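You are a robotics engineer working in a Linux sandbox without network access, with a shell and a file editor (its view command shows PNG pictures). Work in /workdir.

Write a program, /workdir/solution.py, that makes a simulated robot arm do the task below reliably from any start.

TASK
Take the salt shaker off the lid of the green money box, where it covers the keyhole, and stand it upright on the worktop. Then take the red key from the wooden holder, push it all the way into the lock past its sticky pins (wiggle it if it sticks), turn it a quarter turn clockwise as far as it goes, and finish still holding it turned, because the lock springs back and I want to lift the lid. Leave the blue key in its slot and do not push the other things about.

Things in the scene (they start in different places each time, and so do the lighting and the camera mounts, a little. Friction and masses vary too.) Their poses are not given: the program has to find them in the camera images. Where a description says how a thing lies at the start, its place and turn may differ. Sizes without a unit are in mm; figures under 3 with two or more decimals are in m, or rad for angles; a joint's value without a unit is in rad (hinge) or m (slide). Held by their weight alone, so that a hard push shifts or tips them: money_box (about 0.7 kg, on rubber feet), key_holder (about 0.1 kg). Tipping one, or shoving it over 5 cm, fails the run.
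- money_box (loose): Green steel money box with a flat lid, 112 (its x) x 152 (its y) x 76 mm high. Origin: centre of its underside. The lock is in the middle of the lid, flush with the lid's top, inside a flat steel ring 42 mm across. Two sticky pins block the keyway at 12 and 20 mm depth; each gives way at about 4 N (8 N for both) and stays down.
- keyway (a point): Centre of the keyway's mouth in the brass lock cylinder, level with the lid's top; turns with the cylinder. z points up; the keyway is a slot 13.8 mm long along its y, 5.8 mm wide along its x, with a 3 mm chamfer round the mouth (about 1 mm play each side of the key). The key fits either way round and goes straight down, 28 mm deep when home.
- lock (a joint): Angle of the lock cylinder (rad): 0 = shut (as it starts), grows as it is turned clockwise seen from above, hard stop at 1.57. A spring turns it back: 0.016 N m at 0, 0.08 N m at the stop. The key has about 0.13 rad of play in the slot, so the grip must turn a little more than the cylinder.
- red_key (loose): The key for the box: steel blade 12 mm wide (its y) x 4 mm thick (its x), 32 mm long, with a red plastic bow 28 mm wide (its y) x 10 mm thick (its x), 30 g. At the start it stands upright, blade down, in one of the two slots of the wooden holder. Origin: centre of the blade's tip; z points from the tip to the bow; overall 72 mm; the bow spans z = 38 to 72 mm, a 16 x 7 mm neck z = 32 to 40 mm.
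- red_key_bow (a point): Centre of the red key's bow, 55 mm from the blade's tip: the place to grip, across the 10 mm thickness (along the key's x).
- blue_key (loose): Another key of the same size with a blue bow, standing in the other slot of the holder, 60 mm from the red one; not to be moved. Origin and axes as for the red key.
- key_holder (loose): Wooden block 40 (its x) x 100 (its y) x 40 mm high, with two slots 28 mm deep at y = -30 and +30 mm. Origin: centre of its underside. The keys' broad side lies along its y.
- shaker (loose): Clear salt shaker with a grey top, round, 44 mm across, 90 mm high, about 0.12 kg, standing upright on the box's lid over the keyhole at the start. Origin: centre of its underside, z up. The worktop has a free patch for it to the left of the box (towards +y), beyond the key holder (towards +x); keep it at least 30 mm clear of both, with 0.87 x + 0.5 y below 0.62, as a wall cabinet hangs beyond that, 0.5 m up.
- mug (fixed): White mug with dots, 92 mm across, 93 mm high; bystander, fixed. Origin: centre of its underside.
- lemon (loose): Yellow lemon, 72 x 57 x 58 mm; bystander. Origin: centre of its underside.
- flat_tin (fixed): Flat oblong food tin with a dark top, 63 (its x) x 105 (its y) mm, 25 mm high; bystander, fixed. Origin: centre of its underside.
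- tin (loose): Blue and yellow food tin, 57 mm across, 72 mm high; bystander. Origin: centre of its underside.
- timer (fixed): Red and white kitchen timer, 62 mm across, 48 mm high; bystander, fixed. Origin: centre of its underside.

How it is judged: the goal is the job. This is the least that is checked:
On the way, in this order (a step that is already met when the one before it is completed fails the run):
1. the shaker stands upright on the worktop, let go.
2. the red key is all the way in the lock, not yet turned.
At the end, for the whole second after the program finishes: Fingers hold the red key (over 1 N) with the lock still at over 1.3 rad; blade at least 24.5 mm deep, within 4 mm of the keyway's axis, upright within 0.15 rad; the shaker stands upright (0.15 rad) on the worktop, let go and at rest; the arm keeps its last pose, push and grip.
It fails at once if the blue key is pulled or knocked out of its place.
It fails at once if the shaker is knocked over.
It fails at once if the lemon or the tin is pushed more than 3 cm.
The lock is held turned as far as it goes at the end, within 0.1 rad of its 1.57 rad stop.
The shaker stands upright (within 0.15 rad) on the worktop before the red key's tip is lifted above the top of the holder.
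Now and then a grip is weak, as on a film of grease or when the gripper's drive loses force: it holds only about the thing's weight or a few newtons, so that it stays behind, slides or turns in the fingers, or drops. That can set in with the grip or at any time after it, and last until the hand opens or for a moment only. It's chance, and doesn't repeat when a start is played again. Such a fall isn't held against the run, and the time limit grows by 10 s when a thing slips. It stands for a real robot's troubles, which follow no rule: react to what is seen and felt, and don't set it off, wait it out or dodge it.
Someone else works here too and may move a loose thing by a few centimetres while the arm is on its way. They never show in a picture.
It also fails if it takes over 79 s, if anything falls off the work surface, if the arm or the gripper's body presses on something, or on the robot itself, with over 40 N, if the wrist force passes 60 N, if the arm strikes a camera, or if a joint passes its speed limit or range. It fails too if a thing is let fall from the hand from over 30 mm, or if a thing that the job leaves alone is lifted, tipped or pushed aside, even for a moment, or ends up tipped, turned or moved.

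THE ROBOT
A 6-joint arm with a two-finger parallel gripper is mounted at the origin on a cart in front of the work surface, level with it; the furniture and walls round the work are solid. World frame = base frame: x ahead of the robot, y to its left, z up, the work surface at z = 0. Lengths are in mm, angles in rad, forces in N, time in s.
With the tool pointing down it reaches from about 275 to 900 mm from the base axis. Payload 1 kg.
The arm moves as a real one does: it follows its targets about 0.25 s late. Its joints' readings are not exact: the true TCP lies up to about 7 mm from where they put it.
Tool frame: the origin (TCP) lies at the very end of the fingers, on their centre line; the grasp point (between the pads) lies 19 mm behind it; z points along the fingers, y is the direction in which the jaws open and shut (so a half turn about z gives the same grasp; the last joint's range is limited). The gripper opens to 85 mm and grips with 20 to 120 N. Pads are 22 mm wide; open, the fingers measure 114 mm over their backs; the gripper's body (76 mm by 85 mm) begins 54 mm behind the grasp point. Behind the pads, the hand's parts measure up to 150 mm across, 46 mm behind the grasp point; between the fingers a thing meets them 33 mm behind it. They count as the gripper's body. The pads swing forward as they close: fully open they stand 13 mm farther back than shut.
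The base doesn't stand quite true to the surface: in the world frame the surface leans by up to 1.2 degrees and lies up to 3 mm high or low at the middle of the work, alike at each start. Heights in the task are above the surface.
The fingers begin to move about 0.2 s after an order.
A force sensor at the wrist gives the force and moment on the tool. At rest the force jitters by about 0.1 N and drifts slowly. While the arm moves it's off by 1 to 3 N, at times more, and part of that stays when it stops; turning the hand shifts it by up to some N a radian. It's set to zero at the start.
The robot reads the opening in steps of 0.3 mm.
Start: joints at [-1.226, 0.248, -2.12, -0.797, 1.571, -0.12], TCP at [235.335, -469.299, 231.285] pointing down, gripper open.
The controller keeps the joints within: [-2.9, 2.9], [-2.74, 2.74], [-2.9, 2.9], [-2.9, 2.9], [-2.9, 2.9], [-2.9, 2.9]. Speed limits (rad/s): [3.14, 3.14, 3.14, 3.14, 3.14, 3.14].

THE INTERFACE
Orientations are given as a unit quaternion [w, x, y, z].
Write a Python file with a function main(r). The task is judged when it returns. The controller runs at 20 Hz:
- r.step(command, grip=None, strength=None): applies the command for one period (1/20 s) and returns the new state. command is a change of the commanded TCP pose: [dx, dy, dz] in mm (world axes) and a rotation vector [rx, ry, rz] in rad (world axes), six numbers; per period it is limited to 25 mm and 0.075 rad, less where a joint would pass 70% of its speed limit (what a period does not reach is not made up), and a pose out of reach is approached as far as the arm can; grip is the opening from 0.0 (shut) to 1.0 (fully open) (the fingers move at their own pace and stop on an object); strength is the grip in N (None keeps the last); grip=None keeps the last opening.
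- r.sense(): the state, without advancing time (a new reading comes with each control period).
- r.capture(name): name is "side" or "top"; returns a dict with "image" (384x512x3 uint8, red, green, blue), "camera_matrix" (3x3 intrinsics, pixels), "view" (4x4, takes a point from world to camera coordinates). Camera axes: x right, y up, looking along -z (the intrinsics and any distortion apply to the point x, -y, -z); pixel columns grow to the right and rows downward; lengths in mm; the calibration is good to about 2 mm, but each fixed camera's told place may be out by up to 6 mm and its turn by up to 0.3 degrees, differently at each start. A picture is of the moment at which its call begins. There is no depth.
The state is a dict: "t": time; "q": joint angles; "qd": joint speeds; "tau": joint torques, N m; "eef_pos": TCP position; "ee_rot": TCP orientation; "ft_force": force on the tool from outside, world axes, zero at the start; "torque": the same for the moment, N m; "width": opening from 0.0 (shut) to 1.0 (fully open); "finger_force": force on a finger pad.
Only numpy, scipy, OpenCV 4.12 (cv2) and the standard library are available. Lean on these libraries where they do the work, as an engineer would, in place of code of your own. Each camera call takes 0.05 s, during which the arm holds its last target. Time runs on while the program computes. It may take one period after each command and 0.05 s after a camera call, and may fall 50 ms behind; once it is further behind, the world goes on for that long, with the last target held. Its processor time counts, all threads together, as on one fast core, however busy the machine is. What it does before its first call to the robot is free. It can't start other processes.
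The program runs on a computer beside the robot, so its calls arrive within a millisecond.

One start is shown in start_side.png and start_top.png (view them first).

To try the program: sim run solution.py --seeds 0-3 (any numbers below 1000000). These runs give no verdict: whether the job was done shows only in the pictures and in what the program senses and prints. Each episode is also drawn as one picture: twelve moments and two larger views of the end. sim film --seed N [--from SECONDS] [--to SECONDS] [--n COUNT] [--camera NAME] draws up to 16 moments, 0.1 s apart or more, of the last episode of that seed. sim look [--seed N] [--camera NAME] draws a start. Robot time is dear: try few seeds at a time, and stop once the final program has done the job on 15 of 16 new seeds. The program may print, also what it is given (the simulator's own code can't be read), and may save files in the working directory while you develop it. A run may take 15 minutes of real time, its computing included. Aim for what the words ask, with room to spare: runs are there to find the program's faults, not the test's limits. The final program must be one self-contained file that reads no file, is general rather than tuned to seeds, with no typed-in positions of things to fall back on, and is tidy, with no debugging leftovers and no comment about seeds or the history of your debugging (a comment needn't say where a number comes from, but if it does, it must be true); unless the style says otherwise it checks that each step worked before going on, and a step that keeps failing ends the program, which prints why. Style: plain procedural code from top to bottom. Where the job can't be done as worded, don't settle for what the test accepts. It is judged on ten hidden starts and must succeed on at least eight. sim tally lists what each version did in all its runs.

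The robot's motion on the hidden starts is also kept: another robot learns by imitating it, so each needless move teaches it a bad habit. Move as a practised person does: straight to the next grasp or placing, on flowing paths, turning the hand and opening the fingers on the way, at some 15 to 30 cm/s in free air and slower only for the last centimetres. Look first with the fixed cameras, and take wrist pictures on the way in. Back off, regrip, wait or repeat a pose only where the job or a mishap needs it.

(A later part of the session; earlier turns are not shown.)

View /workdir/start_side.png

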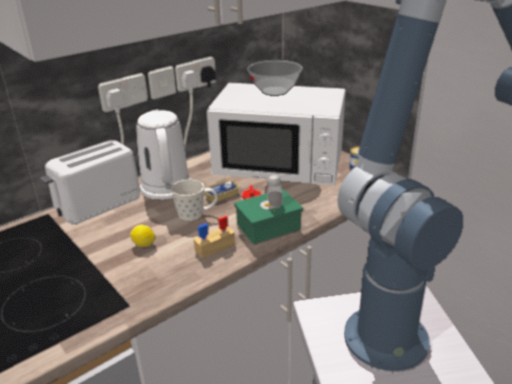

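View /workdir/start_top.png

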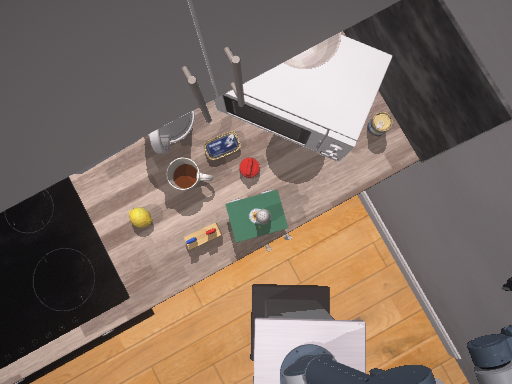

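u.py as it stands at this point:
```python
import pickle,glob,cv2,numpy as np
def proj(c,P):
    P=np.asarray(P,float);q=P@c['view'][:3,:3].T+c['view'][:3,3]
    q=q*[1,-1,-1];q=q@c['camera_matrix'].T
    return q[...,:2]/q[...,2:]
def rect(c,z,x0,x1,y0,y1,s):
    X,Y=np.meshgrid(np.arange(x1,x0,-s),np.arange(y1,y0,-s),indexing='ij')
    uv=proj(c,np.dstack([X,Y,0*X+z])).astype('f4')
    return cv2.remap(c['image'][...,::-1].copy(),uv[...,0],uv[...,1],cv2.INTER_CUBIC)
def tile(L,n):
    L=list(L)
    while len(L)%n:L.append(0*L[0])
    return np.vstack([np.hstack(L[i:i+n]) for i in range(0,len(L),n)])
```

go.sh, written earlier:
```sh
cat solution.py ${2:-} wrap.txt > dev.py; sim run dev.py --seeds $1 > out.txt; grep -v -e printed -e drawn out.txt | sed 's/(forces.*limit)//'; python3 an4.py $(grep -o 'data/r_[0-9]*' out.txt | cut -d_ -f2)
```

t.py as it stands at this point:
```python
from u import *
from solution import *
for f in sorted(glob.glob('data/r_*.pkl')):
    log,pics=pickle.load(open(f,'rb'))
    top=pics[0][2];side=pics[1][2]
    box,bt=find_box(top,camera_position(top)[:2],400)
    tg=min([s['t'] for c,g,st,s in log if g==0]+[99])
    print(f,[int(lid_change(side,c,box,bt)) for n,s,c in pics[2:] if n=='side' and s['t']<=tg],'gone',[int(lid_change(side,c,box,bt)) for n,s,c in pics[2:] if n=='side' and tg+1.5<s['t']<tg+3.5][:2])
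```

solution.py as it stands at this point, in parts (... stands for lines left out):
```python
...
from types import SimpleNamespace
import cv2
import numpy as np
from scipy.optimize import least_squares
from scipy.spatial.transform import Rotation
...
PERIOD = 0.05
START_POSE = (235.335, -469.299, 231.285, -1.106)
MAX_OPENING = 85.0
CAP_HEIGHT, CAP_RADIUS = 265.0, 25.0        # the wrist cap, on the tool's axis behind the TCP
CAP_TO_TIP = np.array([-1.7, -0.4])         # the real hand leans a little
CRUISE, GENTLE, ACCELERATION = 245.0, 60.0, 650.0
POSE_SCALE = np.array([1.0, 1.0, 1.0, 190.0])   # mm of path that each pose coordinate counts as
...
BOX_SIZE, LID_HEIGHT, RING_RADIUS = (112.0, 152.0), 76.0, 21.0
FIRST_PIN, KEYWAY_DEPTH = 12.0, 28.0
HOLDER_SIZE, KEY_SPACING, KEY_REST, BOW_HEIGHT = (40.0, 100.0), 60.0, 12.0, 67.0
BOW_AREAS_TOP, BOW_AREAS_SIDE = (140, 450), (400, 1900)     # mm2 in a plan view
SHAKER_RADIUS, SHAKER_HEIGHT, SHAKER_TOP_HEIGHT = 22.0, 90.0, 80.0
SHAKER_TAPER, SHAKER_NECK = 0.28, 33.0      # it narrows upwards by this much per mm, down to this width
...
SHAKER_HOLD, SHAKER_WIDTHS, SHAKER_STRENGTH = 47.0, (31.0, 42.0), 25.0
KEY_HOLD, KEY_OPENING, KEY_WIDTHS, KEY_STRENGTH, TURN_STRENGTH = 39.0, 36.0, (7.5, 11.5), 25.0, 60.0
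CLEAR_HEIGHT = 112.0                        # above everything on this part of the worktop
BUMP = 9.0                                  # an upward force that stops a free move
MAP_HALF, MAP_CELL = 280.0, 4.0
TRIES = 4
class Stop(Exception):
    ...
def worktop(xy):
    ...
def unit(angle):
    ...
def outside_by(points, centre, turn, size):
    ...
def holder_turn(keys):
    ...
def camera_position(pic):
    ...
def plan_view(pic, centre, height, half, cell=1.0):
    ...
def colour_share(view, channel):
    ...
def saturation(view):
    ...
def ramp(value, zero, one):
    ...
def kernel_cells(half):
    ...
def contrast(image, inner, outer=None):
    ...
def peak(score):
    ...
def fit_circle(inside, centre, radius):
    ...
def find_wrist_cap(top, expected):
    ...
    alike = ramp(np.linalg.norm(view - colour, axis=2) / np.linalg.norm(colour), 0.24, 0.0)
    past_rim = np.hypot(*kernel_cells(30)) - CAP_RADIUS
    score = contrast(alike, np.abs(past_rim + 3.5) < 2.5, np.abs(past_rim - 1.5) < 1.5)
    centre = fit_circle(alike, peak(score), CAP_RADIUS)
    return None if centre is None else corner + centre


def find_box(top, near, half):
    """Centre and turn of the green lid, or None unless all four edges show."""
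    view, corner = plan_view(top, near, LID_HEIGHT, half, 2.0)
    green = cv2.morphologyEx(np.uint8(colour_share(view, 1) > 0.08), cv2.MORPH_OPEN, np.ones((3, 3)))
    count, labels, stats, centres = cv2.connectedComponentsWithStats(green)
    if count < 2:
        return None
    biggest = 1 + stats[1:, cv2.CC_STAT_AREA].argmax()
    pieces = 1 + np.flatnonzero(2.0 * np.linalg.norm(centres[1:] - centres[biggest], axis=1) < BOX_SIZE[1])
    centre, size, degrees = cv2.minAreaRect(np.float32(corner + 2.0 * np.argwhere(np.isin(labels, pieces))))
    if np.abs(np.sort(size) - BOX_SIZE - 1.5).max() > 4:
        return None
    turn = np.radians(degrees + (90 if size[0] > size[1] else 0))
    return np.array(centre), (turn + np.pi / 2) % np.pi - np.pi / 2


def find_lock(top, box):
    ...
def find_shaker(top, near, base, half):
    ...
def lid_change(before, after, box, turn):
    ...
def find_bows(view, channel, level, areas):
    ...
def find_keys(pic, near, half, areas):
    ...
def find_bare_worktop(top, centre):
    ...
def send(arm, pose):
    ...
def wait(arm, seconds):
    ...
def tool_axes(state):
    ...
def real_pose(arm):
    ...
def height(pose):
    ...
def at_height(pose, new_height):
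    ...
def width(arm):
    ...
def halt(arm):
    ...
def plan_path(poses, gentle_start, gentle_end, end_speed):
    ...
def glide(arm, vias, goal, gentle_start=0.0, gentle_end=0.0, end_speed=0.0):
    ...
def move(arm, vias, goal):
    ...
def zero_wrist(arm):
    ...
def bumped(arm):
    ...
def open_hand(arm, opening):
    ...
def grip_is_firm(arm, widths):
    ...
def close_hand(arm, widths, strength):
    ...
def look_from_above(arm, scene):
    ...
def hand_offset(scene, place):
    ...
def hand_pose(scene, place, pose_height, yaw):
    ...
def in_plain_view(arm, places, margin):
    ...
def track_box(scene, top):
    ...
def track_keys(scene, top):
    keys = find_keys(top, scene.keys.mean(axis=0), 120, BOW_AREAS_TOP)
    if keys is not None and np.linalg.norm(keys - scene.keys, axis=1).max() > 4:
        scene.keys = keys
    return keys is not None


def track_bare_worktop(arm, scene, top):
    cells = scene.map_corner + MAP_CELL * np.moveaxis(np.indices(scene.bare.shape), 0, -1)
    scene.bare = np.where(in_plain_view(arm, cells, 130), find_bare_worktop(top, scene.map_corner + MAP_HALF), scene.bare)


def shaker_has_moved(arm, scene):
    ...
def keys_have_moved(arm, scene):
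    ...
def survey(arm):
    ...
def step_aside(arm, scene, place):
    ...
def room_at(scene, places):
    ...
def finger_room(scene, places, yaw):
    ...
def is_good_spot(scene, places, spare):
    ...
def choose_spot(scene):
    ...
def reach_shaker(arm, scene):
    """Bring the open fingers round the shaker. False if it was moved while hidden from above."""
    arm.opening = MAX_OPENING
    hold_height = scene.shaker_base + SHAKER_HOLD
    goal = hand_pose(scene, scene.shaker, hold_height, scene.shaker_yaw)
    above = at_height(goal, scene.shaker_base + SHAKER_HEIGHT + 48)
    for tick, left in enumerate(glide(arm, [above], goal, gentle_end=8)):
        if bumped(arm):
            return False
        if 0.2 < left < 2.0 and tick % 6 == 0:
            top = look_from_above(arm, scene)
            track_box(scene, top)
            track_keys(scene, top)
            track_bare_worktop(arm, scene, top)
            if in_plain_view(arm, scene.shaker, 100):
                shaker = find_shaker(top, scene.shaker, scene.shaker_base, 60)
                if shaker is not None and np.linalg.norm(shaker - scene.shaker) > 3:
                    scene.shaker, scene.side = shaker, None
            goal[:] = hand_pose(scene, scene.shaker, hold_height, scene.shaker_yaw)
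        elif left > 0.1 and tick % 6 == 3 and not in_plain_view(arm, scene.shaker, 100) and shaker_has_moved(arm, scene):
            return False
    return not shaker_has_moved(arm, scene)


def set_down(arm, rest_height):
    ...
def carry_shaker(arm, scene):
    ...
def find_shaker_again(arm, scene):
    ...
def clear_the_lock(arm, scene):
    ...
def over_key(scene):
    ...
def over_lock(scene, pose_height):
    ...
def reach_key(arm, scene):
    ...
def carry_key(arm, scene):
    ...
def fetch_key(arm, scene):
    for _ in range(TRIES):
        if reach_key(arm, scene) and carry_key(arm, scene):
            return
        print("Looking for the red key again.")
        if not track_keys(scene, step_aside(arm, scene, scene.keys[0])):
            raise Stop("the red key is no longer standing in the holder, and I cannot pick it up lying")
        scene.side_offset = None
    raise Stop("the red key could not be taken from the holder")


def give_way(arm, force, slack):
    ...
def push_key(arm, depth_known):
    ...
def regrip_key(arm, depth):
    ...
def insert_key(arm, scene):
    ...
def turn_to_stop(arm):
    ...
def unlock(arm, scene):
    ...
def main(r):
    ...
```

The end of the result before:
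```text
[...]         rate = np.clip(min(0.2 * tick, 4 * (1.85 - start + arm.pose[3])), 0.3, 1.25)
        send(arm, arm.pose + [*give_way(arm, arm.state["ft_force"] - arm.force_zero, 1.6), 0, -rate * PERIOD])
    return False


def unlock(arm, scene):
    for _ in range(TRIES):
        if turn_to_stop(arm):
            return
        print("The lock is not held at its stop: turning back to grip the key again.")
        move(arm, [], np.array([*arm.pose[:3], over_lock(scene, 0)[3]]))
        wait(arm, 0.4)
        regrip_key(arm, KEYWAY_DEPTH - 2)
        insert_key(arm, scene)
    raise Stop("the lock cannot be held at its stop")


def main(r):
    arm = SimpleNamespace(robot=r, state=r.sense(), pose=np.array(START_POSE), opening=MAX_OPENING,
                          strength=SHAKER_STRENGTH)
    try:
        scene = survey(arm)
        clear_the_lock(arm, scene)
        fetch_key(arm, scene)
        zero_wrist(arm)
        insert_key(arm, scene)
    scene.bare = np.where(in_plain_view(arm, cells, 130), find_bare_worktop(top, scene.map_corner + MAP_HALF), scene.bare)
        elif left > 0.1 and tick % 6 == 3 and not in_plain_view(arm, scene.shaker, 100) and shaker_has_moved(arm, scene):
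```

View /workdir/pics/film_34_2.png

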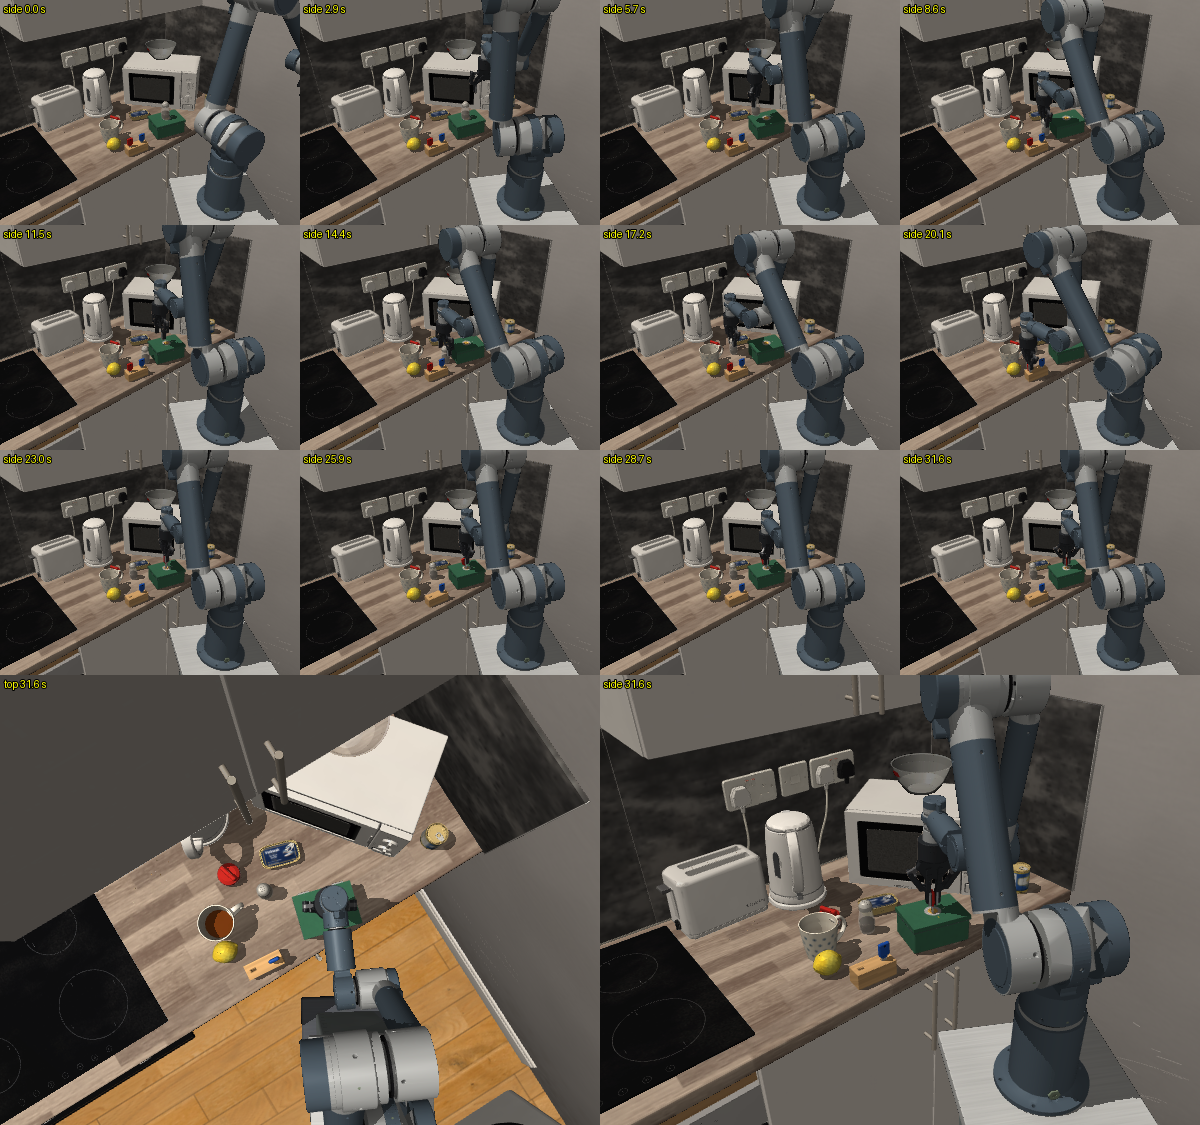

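```bash
cd /workdir; python3 - <<'E'
s=open('solution.py').read()
def rep(a,b):
    global s
    assert s.count(a)==1,(s.count(a),a)
    s=s.replace(a,b)
rep("""    if np.abs(np.sort(size) - BOX_SIZE - 1.5).max() > 4:
""","""    excess = np.sort(size) - BOX_SIZE
    if excess.min() < -2.5 or excess.max() > 10:
""")
rep("""    keys = find_keys(top, scene.keys.mean(axis=0), 120, BOW_AREAS_TOP)
    if keys is not None and np.linalg.norm(keys - scene.keys, axis=1).max() > 4:
        scene.keys = keys
    return keys is not None
""",'''    """Follow the holder. Both keys must have shifted, since a partly hidden one only seems to."""
    keys = find_keys(top, scene.keys.mean(axis=0), 120, BOW_AREAS_TOP)
    if keys is not None and np.linalg.norm(keys - scene.keys, axis=1).min() > 3:
        scene.keys = keys
''')
rep("""        if not track_keys(scene, step_aside(arm, scene, scene.keys[0])):
""","""        top = step_aside(arm, scene, scene.keys[0])
        scene.keys = find_keys(top, scene.keys.mean(axis=0), 120, BOW_AREAS_TOP)
        if scene.keys is None:
""")
rep("""    scene.bare = np.where(in_plain_view(arm, cells, 130), find_bare_worktop(top, scene.map_corner + MAP_HALF), scene.bare)
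""","""    bare = find_bare_worktop(top, scene.map_corner + MAP_HALF)
    scene.bare = np.where(in_plain_view(arm, cells, 130), bare, scene.bare)
""")
rep("""        if 0.2 < left < 2.0 and tick % 6 == 0:
""","""        hidden = not in_plain_view(arm, scene.shaker, 100)
        if 0.2 < left < 2.0 and tick % 6 == 0:
""")
rep("""            if in_plain_view(arm, scene.shaker, 100):
                shaker = find_shaker(top, scene.shaker, scene.shaker_base, 60)
                if shaker is not None and np.linalg.norm(shaker - scene.shaker) > 3:
                    scene.shaker, scene.side = shaker, None
""","""            shaker = None if hidden else find_shaker(top, scene.shaker, scene.shaker_base, 60)
            if shaker is not None and np.linalg.norm(shaker - scene.shaker) > 3:
                scene.shaker, scene.side = shaker, None
""")
rep("""        elif left > 0.1 and tick % 6 == 3 and not in_plain_view(arm, scene.shaker, 100) and shaker_has_moved(arm, scene):
            return False
""","""        elif hidden and left > 0.1 and tick % 6 == 3 and shaker_has_moved(arm, scene):
            return False
    if not scene.hand_places:
        raise Stop("the top camera does not make out the wrist")
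""")
rep("""def find_box(top""","""def find_box(top""")
open('solution.py','w').write(s)
E
python3 -m pyflakes solution.py 2>/dev/null; cat > t.py <<'E'
from u import *
for f in sorted(glob.glob('data/r_*.pkl')):
    log,pics=pickle.load(open(f,'rb'))
    W=[]
    for i,(c,g,st,s) in enumerate(log):
        if g==0 and s['finger_force']>10 and s['width']>.3: W.append(s['width']*85)
        elif W: break
    print(f[7:11],np.round(W[:3],2),round(min(W),2),end=' | ')
E
python3 t.py; echo; sim run solution.py --seeds 100-107 | sed 's/(forces.*limit)//' | grep -v printed
```

```text
1404 [36.01 34.94 34.94] 34.94 | 2542 [34.68 34.68 34.68] 34.68 | 2683 [34.41 34.41] 34.41 | 2815 [34.94 34.94 34.94] 34.41 | 3012 [36.01 35.21 35.21] 34.94 | 3230 [34.41 34.41 34.41] 34.41 | 3447 [34.68 34.68 34.68] 34.68 | 4061 [36.01 35.21 35.21] 35.21 | 4351 [34.41 34.41 34.41] 34.41 | 4932 [34.41 34.41 34.41] 34.41 | 5458 [36.01 35.48 35.48] 34.94 | 5974 [34.68 34.68 34.68] 34.68 | 6472 [36.01 35.21 35.21] 35.21 | 6608 [34.41 34.41 34.41] 34.41 | 6700 [34.41 34.41 34.41] 34.41 | 6757 [36.01 34.94 34.94] 34.94 | 7018 [34.41 34.41 34.41] 34.41 | 7760 [34.41 34.41 34.41] 34.41 | 7838 [34.68 34.68 34.68] 34.68 | 8053 [36.01 35.21 35.21] 35.21 | 8327 [36.01 35.21 35.21] 34.94 | 
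seed 100: ran (18.5 s)
  peaks : {'wrist_N': 17.9, 'joint_speed': 0.4}
    Done: the shaker stands on the worktop and the key is held turned against the stop.
seed 101: ran (18.2 s)
  peaks : {'wrist_N': 20.54, 'joint_speed': 0.4}
    Done: the shaker stands on the worktop and the key is held turned against the stop.
seed 102: ran (19.9 s)
  peaks : {'wrist_N': 18.95, 'joint_speed': 0.4}
    /workdir/solution.py:128: RuntimeWarning: divide by zero encountered in divide
      alike = ramp(np.linalg.norm(view - colour, axis=2) / np.linalg.norm(colour), 0.24, 0.0)
    /workdir/solution.py:128: RuntimeWarning: invalid value encountered in divide
      alike = ramp(np.linalg.norm(view - colour, axis=2) / np.linalg.norm(colour), 0.24, 0.0)
    Done: the shaker stands on the worktop and the key is held turned against the stop.
seed 103: ran (19.7 s)
  peaks : {'wrist_N': 18.72, 'joint_speed': 0.4}
    The grip on the key is weak: gripping it again in the holder.
    Done: the shaker stands on the worktop and the key is held turned against the stop.
seed 104: ran (17.9 s)
  peaks : {'wrist_N': 17.3, 'joint_speed': 0.4}
    Done: the shaker stands on the worktop and the key is held turned against the stop.
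seed 105: ran (20.05 s)
  peaks : {'wrist_N': 16.5, 'joint_speed': 0.4}
    Done: the shaker stands on the worktop and the key is held turned against the stop.
seed 106: ran (18.45 s)
  peaks : {'wrist_N': 19.96, 'joint_speed': 0.4}
    Done: the shaker stands on the worktop and the key is held turned against the stop.
seed 107: ran (20.0 s)
  peaks : {'wrist_N': 17.8, 'joint_speed': 0.4}
    The grip on the key is weak: gripping it again in the holder.
    Done: the shaker stands on the worktop and the key is held turned against the stop.
seed 100 drawn, picture: /workdir/pics/film_46_100.png
seed 101 drawn, picture: /workdir/pics/film_46_101.png
seed 102 drawn, picture: /workdir/pics/film_46_102.png
seed 103 drawn, picture: /workdir/pics/film_46_103.png
seed 104 drawn, picture: /workdir/pics/film_46_104.png
seed 105 drawn, picture: /workdir/pics/film_46_105.png
seed 106 drawn, picture: /workdir/pics/film_46_106.png
seed 107 drawn, picture: /workdir/pics/film_46_107.png
8 run
```

```bash
cd /workdir; sed -i 's|/ np.linalg.norm(colour), 0.24|/ (np.linalg.norm(colour) + 1), 0.24|' solution.py
python3 - <<'E'
s=open('solution.py').read()
a="""            return False
        open_hand(arm, opening)
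"""
assert s.count(a)==1
s=s.replace(a,"""            return False
        print("The grip is weak: closing the fingers again.")
        open_hand(arm, opening)
""")
open('solution.py','w').write(s)
E
cat > ends.py <<'E'
import sys
from u import *
L=[]
for f in sys.argv[1:]:
    im=cv2.imread(f);a=cv2.resize(im[800:1020,150:400],None,fx=1.5,fy=1.5,interpolation=cv2.INTER_CUBIC);b=cv2.resize(im[835:1015,770:1010],(440,330),interpolation=cv2.INTER_CUBIC)
    x=np.hstack([a,b]);cv2.putText(x,f[-7:-4],(5,25),0,.9,(0,255,255),2);L.append(x)
cv2.imwrite('T.png',tile(L,2))
E
python3 ends.py pics/film_46_10*.png
```

View /workdir/T.png

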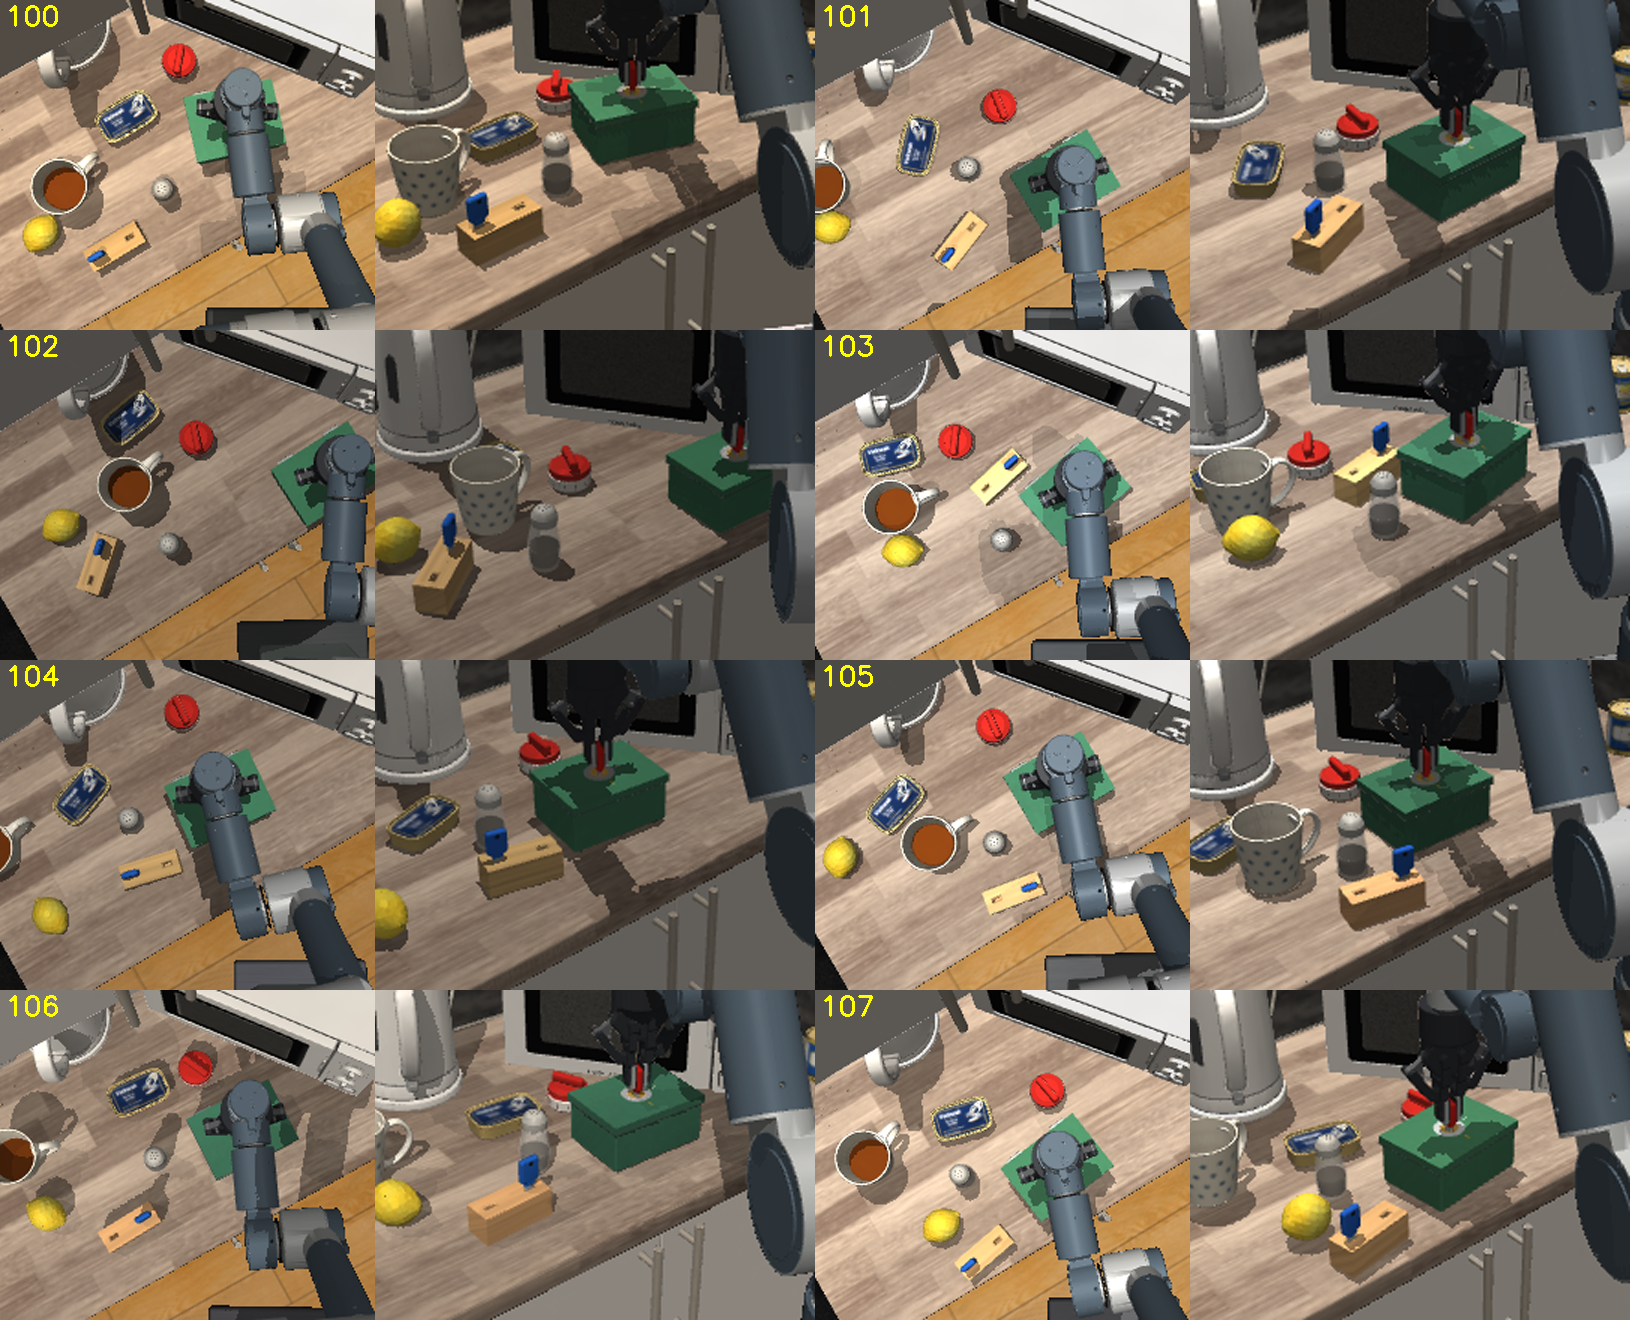

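```bash
cd /workdir; sim run solution.py --seeds 200-207 | sed 's/(forces.*limit)//' | grep -v -e printed -e drawn; python3 ends.py pics/film_*_20[0-7].png
```

View /workdir/T.png

```text
seed 200: ran (17.65 s)
  peaks : {'wrist_N': 19.58, 'joint_speed': 0.4}
    Done: the shaker stands on the worktop and the key is held turned against the stop.
seed 201: ran (17.85 s)
  peaks : {'wrist_N': 20.68, 'joint_speed': 0.4}
    Done: the shaker stands on the worktop and the key is held turned against the stop.
seed 202: ran (20.0 s)
  peaks : {'wrist_N': 19.86, 'joint_speed': 0.4}
    The grip on the key is weak: gripping it again in the holder.
    Done: the shaker stands on the worktop and the key is held turned against the stop.
seed 203: ran (23.55 s)
  peaks : {'wrist_N': 17.35, 'joint_speed': 0.4}
    The lock is not held at its stop: turning back to grip the key again.
    Done: the shaker stands on the worktop and the key is held turned against the stop.
seed 204: ran (17.9 s)
  peaks : {'wrist_N': 21.07, 'joint_speed': 0.4}
    Done: the shaker stands on the worktop and the key is held turned against the stop.
seed 205: ran (19.65 s)
  peaks : {'wrist_N': 18.33, 'joint_speed': 0.4}
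    Done: the shaker stands on the worktop and the key is held turned against the stop.
seed 206: ran (18.4 s)
  peaks : {'wrist_N': 16.68, 'joint_speed': 0.4}
    Done: the shaker stands on the worktop and the key is held turned against the stop.
seed 207: ran (17.95 s)
  peaks : {'wrist_N': 20.78, 'joint_speed': 0.4}
    Done: the shaker stands on the worktop and the key is held turned against the stop.
8 run
```

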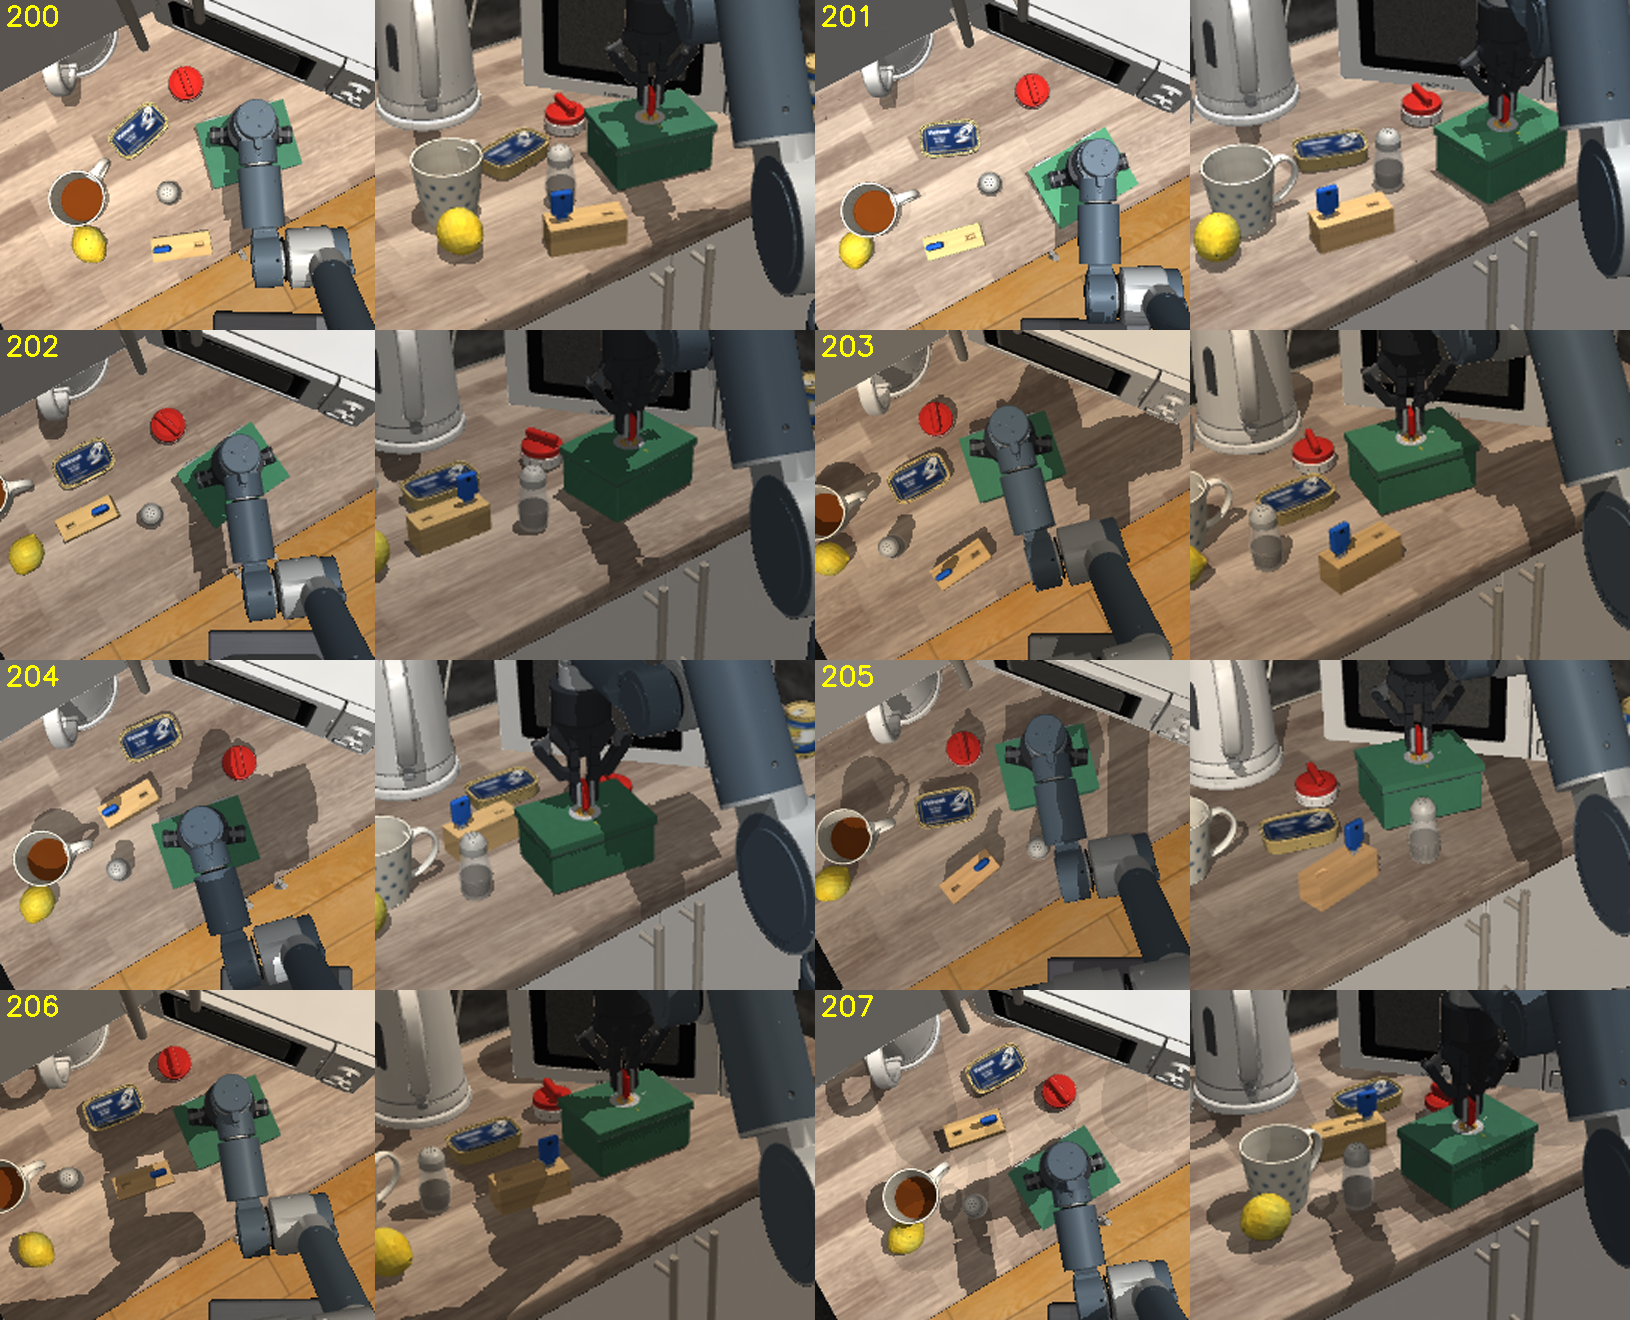

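```bash
cd /workdir; bash go.sh 202-203
```

```text
seed 202: ran (18.7 s)
  peaks : {'wrist_N': 20.05, 'joint_speed': 0.4}
    Done: the shaker stands on the worktop and the key is held turned against the stop.
    LOG data/r_3047
seed 203: ran (19.35 s)
  peaks : {'wrist_N': 17.18, 'joint_speed': 0.4}
    Done: the shaker stands on the worktop and the key is held turned against the stop.
    LOG data/r_6454
2 run
3047 box (array([-0.03,  0.04]), np.float64(0.001)) blue [-0.07 -0.21] shift [-0.34 -0.37] F [-0.82 -0.83  0.14] mouthF 2.3 depth 27.1 turn 1.852 Mz 0.21 ff 65 t 17.3
6454 box (array([-0.3 ,  0.63]), np.float64(0.003)) blue [-0.29 -0.02] shift [-0.62 -0.77] F [ 0.23 -1.28 -0.09] mouthF 10.5 depth 26.8 turn 1.858 Mz 0.25 ff 65 t 17.9
```

```bash
cd /workdir; sim run solution.py --seeds 208-215 | sed 's/(forces.*limit)//' | grep -v -e printed -e drawn; python3 ends.py pics/film_*_20[89].png pics/film_*_21[0-5].png; sim tally solution.py
```

View /workdir/T.png

```text
seed 208: ran (18.95 s)
  peaks : {'wrist_N': 18.5, 'joint_speed': 0.4}
    Done: the shaker stands on the worktop and the key is held turned against the stop.
seed 209: ran (21.65 s)
  peaks : {'wrist_N': 16.5, 'joint_speed': 0.41}
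    Looking for the shaker again.
    Done: the shaker stands on the worktop and the key is held turned against the stop.
seed 210: ran (18.0 s)
  peaks : {'wrist_N': 17.86, 'joint_speed': 0.4}
    Done: the shaker stands on the worktop and the key is held turned against the stop.
seed 211: ran (18.45 s)
  peaks : {'wrist_N': 17.34, 'joint_speed': 0.4}
    Done: the shaker stands on the worktop and the key is held turned against the stop.
seed 212: ran (19.5 s)
  peaks : {'wrist_N': 18.26, 'joint_speed': 0.4}
    Done: the shaker stands on the worktop and the key is held turned against the stop.
seed 213: ran (19.1 s)
  peaks : {'wrist_N': 19.0, 'joint_speed': 0.4}
    Done: the shaker stands on the worktop and the key is held turned against the stop.
seed 214: ran (17.9 s)
  peaks : {'wrist_N': 18.32, 'joint_speed': 0.4}
    Done: the shaker stands on the worktop and the key is held turned against the stop.
seed 215: ran (17.4 s)
  peaks : {'wrist_N': 3.65, 'joint_speed': 0.22}
    Looking for the shaker again.
    Looking for the shaker again.
    Looking for the shaker again.
    Looking for the shaker again.
    Stopped: the shaker could not be moved to the worktop.
8 run
versions 1-1: 8 runs
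version 2, ex1.py: 3 runs, on seeds 0-2; peak wrist force 1 N, highest fall 0 mm, largest shift of a thing to be left alone 0 mm
version 3, ex2.py: 3 runs, on seeds 0-2; peak wrist force 29 N, highest fall 0 mm, largest shift of a thing to be left alone 0 mm
version 4, dev.py: 3 runs, on seeds 0-2; peak wrist force 20 N, highest fall 0 mm, largest shift of a thing to be left alone 5 mm
version 5, dev.py: 8 runs, on seeds 3-10; peak wrist force 17 N, highest fall 0 mm, largest shift of a thing to be left alone 4 mm
version 6, ex3.py: 1 runs, on seeds 2; peak wrist force 45 N, highest fall 0 mm, largest shift of a thing to be left alone 0 mm
version 7, dev.py: 4 runs, on seeds 11-14; peak wrist force 28 N, highest fall 0 mm, largest shift of a thing to be left alone 4 mm
version 8, dev.py: 3 runs, on seeds 14-16; peak wrist force 28 N, highest fall 0 mm, largest shift of a thing to be left alone 5 mm
version 9, dev.py: 1 runs, on seeds 2; peak wrist force 24 N, highest fall 0 mm, largest shift of a thing to be left alone 3 mm
version 10, dev.py: 4 runs, on seeds 17-20; peak wrist force 21 N, highest fall 0 mm, largest shift of a thing to be left alone 3 mm
version 11, solution.py: 8 runs, on seeds 100-107; peak wrist force 20 N, highest fall 0 mm, largest shift of a thing to be left alone 4 mm
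version 12, solution.py as it stands: 16 runs, on seeds 200-215; peak wrist force 21 N, highest fall 0 mm, largest shift of a thing to be left alone 4 mm
version 13, dev.py: 2 runs, on seeds 202-203; peak wrist force 20 N, highest fall 0 mm, largest shift of a thing to be left alone 1 mm
```

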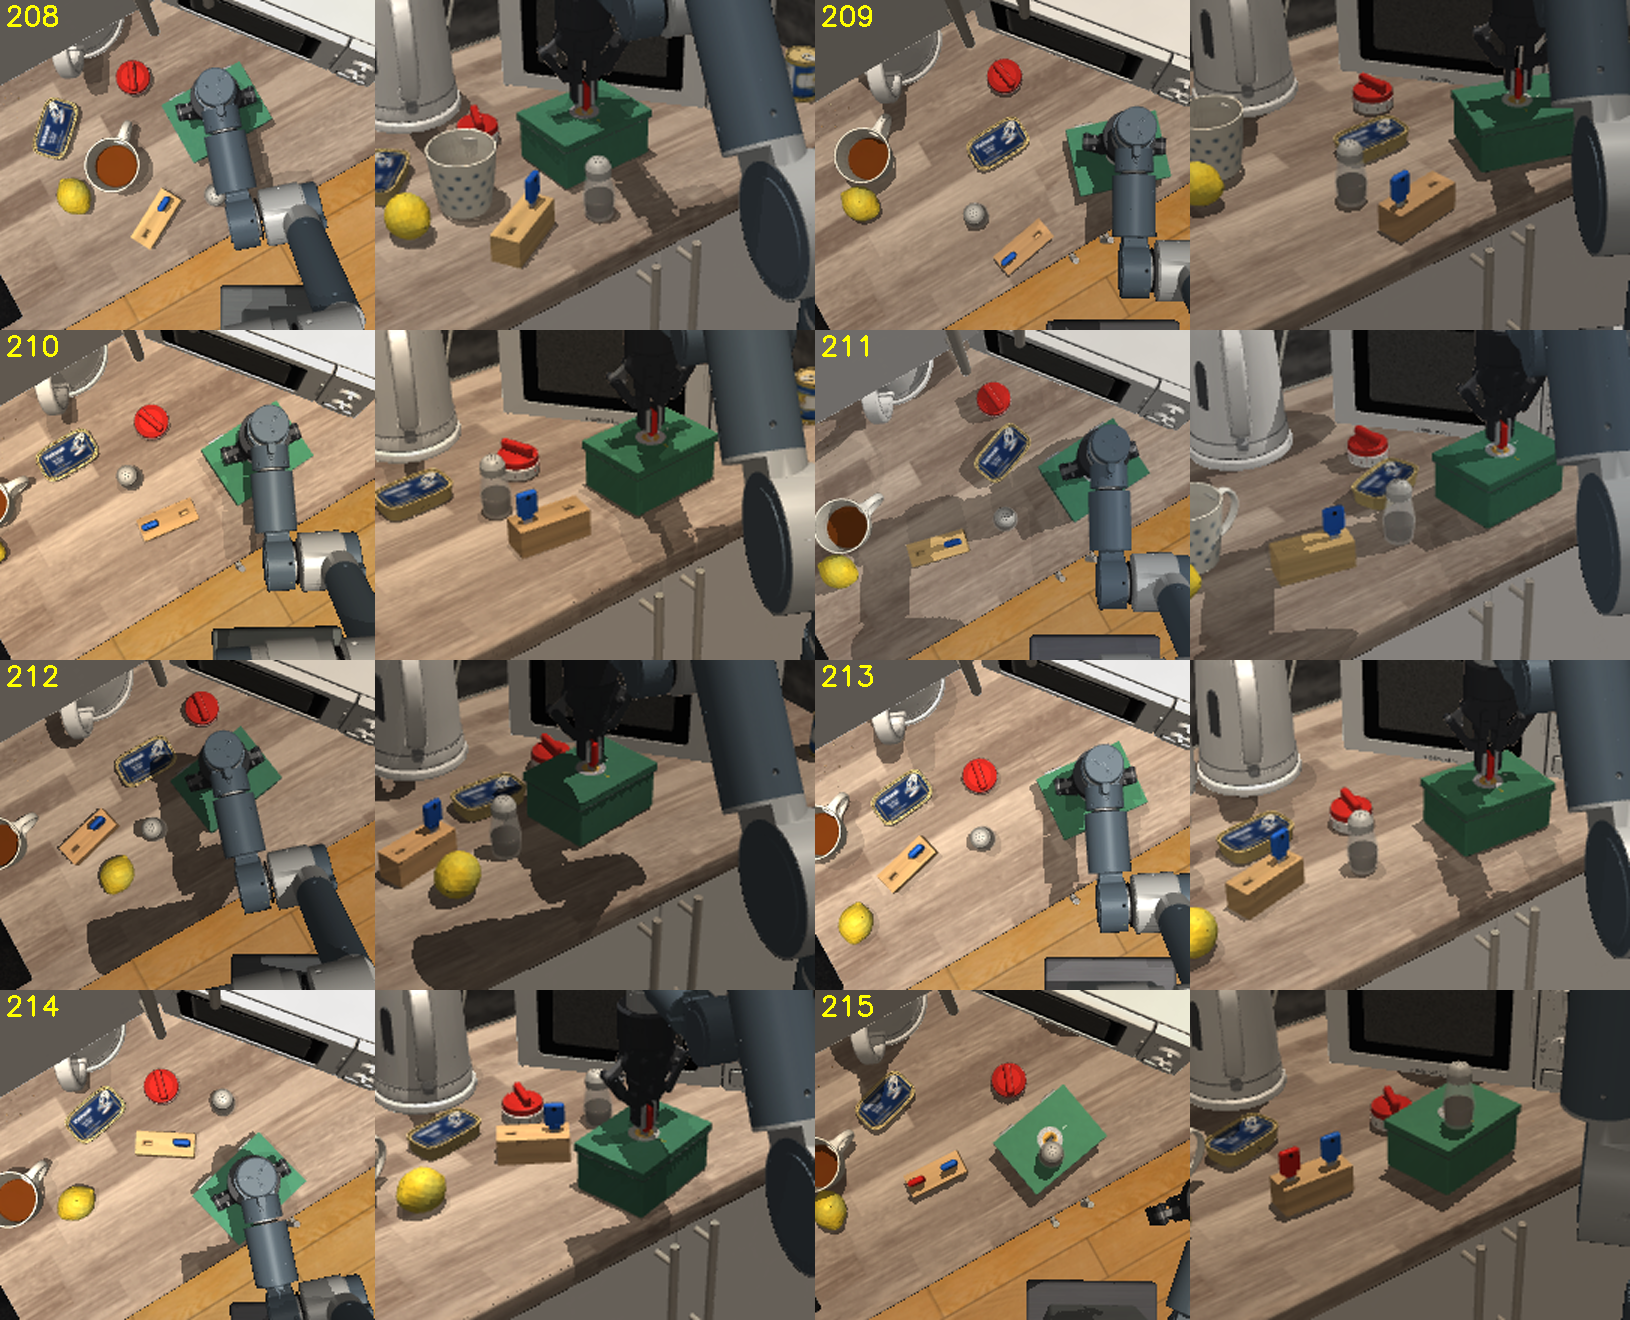

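```bash
cd /workdir; bash go.sh 209; bash go.sh 215; cat > t.py <<'E'
from u import *
from solution import *
np.set_printoptions(precision=1,suppress=True,linewidth=220)
for f in sorted(glob.glob('data/r_*.pkl')):
    log,pics=pickle.load(open(f,'rb'))
    S=[s for c,g,st,s in log]
    i=[k for k,s in enumerate(S) if s['width']<.125 and s['finger_force']>10]
    if not i: continue
    i=i[0];P=np.array([s['eef_pos'] for s in S[i:]]);D=P-P[0];n=np.argmax(D[:,2]>28);jaw=tool_axes(S[i])[:2,1]
    top=pics[0][2];k=find_keys(top,camera_position(top)[:2],400,BOW_AREAS_TOP);B=[]
    for nm,s,c in pics:
        if nm=='top' and S[i]['t']<=s['t']<S[i]['t']+1.5:
            v,co=plan_view(c,k[1],67,40);bl=[co+b for b in find_bows(v,2,.25,(190,450))];B.append((bl[0]-k[1]).round(1).tolist() if bl else None)
    print(f[7:11],'dev along jaw',(D[:n,:2]@jaw).min().round(1),(D[:n,:2]@jaw).max().round(1),'last',D[n-1,:2],B)
E
python3 t.py
```

```text
seed 209: ran (21.75 s)
  peaks : {'wrist_N': 16.62, 'joint_speed': 0.41}
    Looking for the shaker again.
    Done: the shaker stands on the worktop and the key is held turned against the stop.
    LOG data/r_0110
1 run
0110 box (array([0.08, 0.45]), np.float64(0.002)) blue [-0.13 -0.79] shift [-0.54  0.1 ] F [1.08 0.   0.34] mouthF 0.5 depth 26.6 turn 1.862 Mz 0.25 ff 65 t 20.4
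seed 215: ran (17.5 s)
  peaks : {'wrist_N': 3.65, 'joint_speed': 0.22}
    Looking for the shaker again.
    Looking for the shaker again.
    Looking for the shaker again.
    Looking for the shaker again.
    Stopped: the shaker could not be moved to the worktop.
    LOG data/r_1108
1 run
1108 box (array([-0.13,  0.15]), np.float64(0.01)) blue [-0.04 -0.1 ] 
0110 dev along jaw -1.9 0.0 last [-1.7 -1. ] [[-0.8, 0.9], [-0.6, -0.3], [-0.3, -0.8]]
1404 dev along jaw -1.5 0.0 last [-1.3 -0.8] [[-0.4, -0.3], [-1.2, -0.8], [-3.1, 0.9], [-0.5, -0.9]]
2542 dev along jaw -0.6 0.2 last [ 0.2 -0.2] [[-0.0, -0.2], [0.0, -0.2], [0.3, -0.6], None]
2683 dev along jaw -1.8 0.2 last [-1.8 -0.9] [[-0.2, -0.1], [-0.2, 0.1]]
2815 dev along jaw -1.3 0.3 last [-1.  -0.8] [[-1.4, 1.2], [-1.4, 1.3], None, [-0.1, -0.2]]
3012 dev along jaw -1.0 0.0 last [-0.9 -0.9] [[-0.4, -0.0], [-0.4, -0.0], [-0.4, -0.3], [-0.2, 0.1]]
3047 dev along jaw -0.9 0.2 last [-0.7 -0.5] [[-0.0, -0.2], None]
3230 dev along jaw -2.2 0.0 last [-1.9 -1.3] [[-0.0, 0.4], None, None]
3447 dev along jaw -0.8 0.2 last [-0.9 -0.7] [[-0.1, -0.2], [-0.1, -0.2], [-0.2, -0.2], [-0.2, -1.8]]
4061 dev along jaw -1.4 0.0 last [-1.3 -0.8] [[-0.2, -0.0], [-0.3, -0.1], None, [-0.9, -0.4]]
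4351 dev along jaw -1.9 0.2 last [-1.6 -1.1] [None, None, [-1.2, -0.3]]
4932 dev along jaw -0.5 0.2 last [-0.4 -0.3] [None]
5458 dev along jaw -1.9 0.1 last [-1.7 -1.3] [[-0.4, 0.0], [-0.8, 0.2], [-0.2, -0.1], None]
5974 dev along jaw -0.7 0.7 last [-0.6 -0.3] [[0.0, -0.1], [0.1, -0.1], None]
6454 dev along jaw -1.9 0.2 last [-1.6 -1. ] [[-0.5, 0.6], [-1.7, 1.8], [-0.2, 0.1], [-0.2, 0.1]]
6472 dev along jaw -1.0 0.1 last [-0.8 -0.9] [None, None, None, [-0.1, 0.1]]
6608 dev along jaw -1.8 0.2 last [-1.6 -1.1] [[-0.0, 0.0], [-0.5, -0.5], None]
6700 dev along jaw -0.9 0.2 last [-0.6 -0.6] [[-2.5, 4.0], None, [-0.2, 0.1], [-0.1, -0.2]]
6757 dev along jaw -1.0 0.0 last [-0.9 -0.7] [None, None, None, [-0.3, -0.1]]
7018 dev along jaw -2.0 0.4 last [-1.9 -0.7] [[0.1, -0.4], [-0.4, -1.2], [-0.9, -0.8], [-1.0, -0.7]]
7760 dev along jaw -1.9 0.4 last [-1.7 -1.1] [[-0.0, -0.3], [0.5, -1.0], None]
7838 dev along jaw -2.5 0.3 last [-2.1 -1.6] [[-0.4, 0.4], [-0.5, 0.3]]
8053 dev along jaw -0.8 0.0 last [-0.8 -0.5] [None, None, None, [-0.5, -0.0]]
8327 dev along jaw -1.0 0.2 last [-0.8 -0.7] [None, None, None, [-0.0, -0.3]]
```

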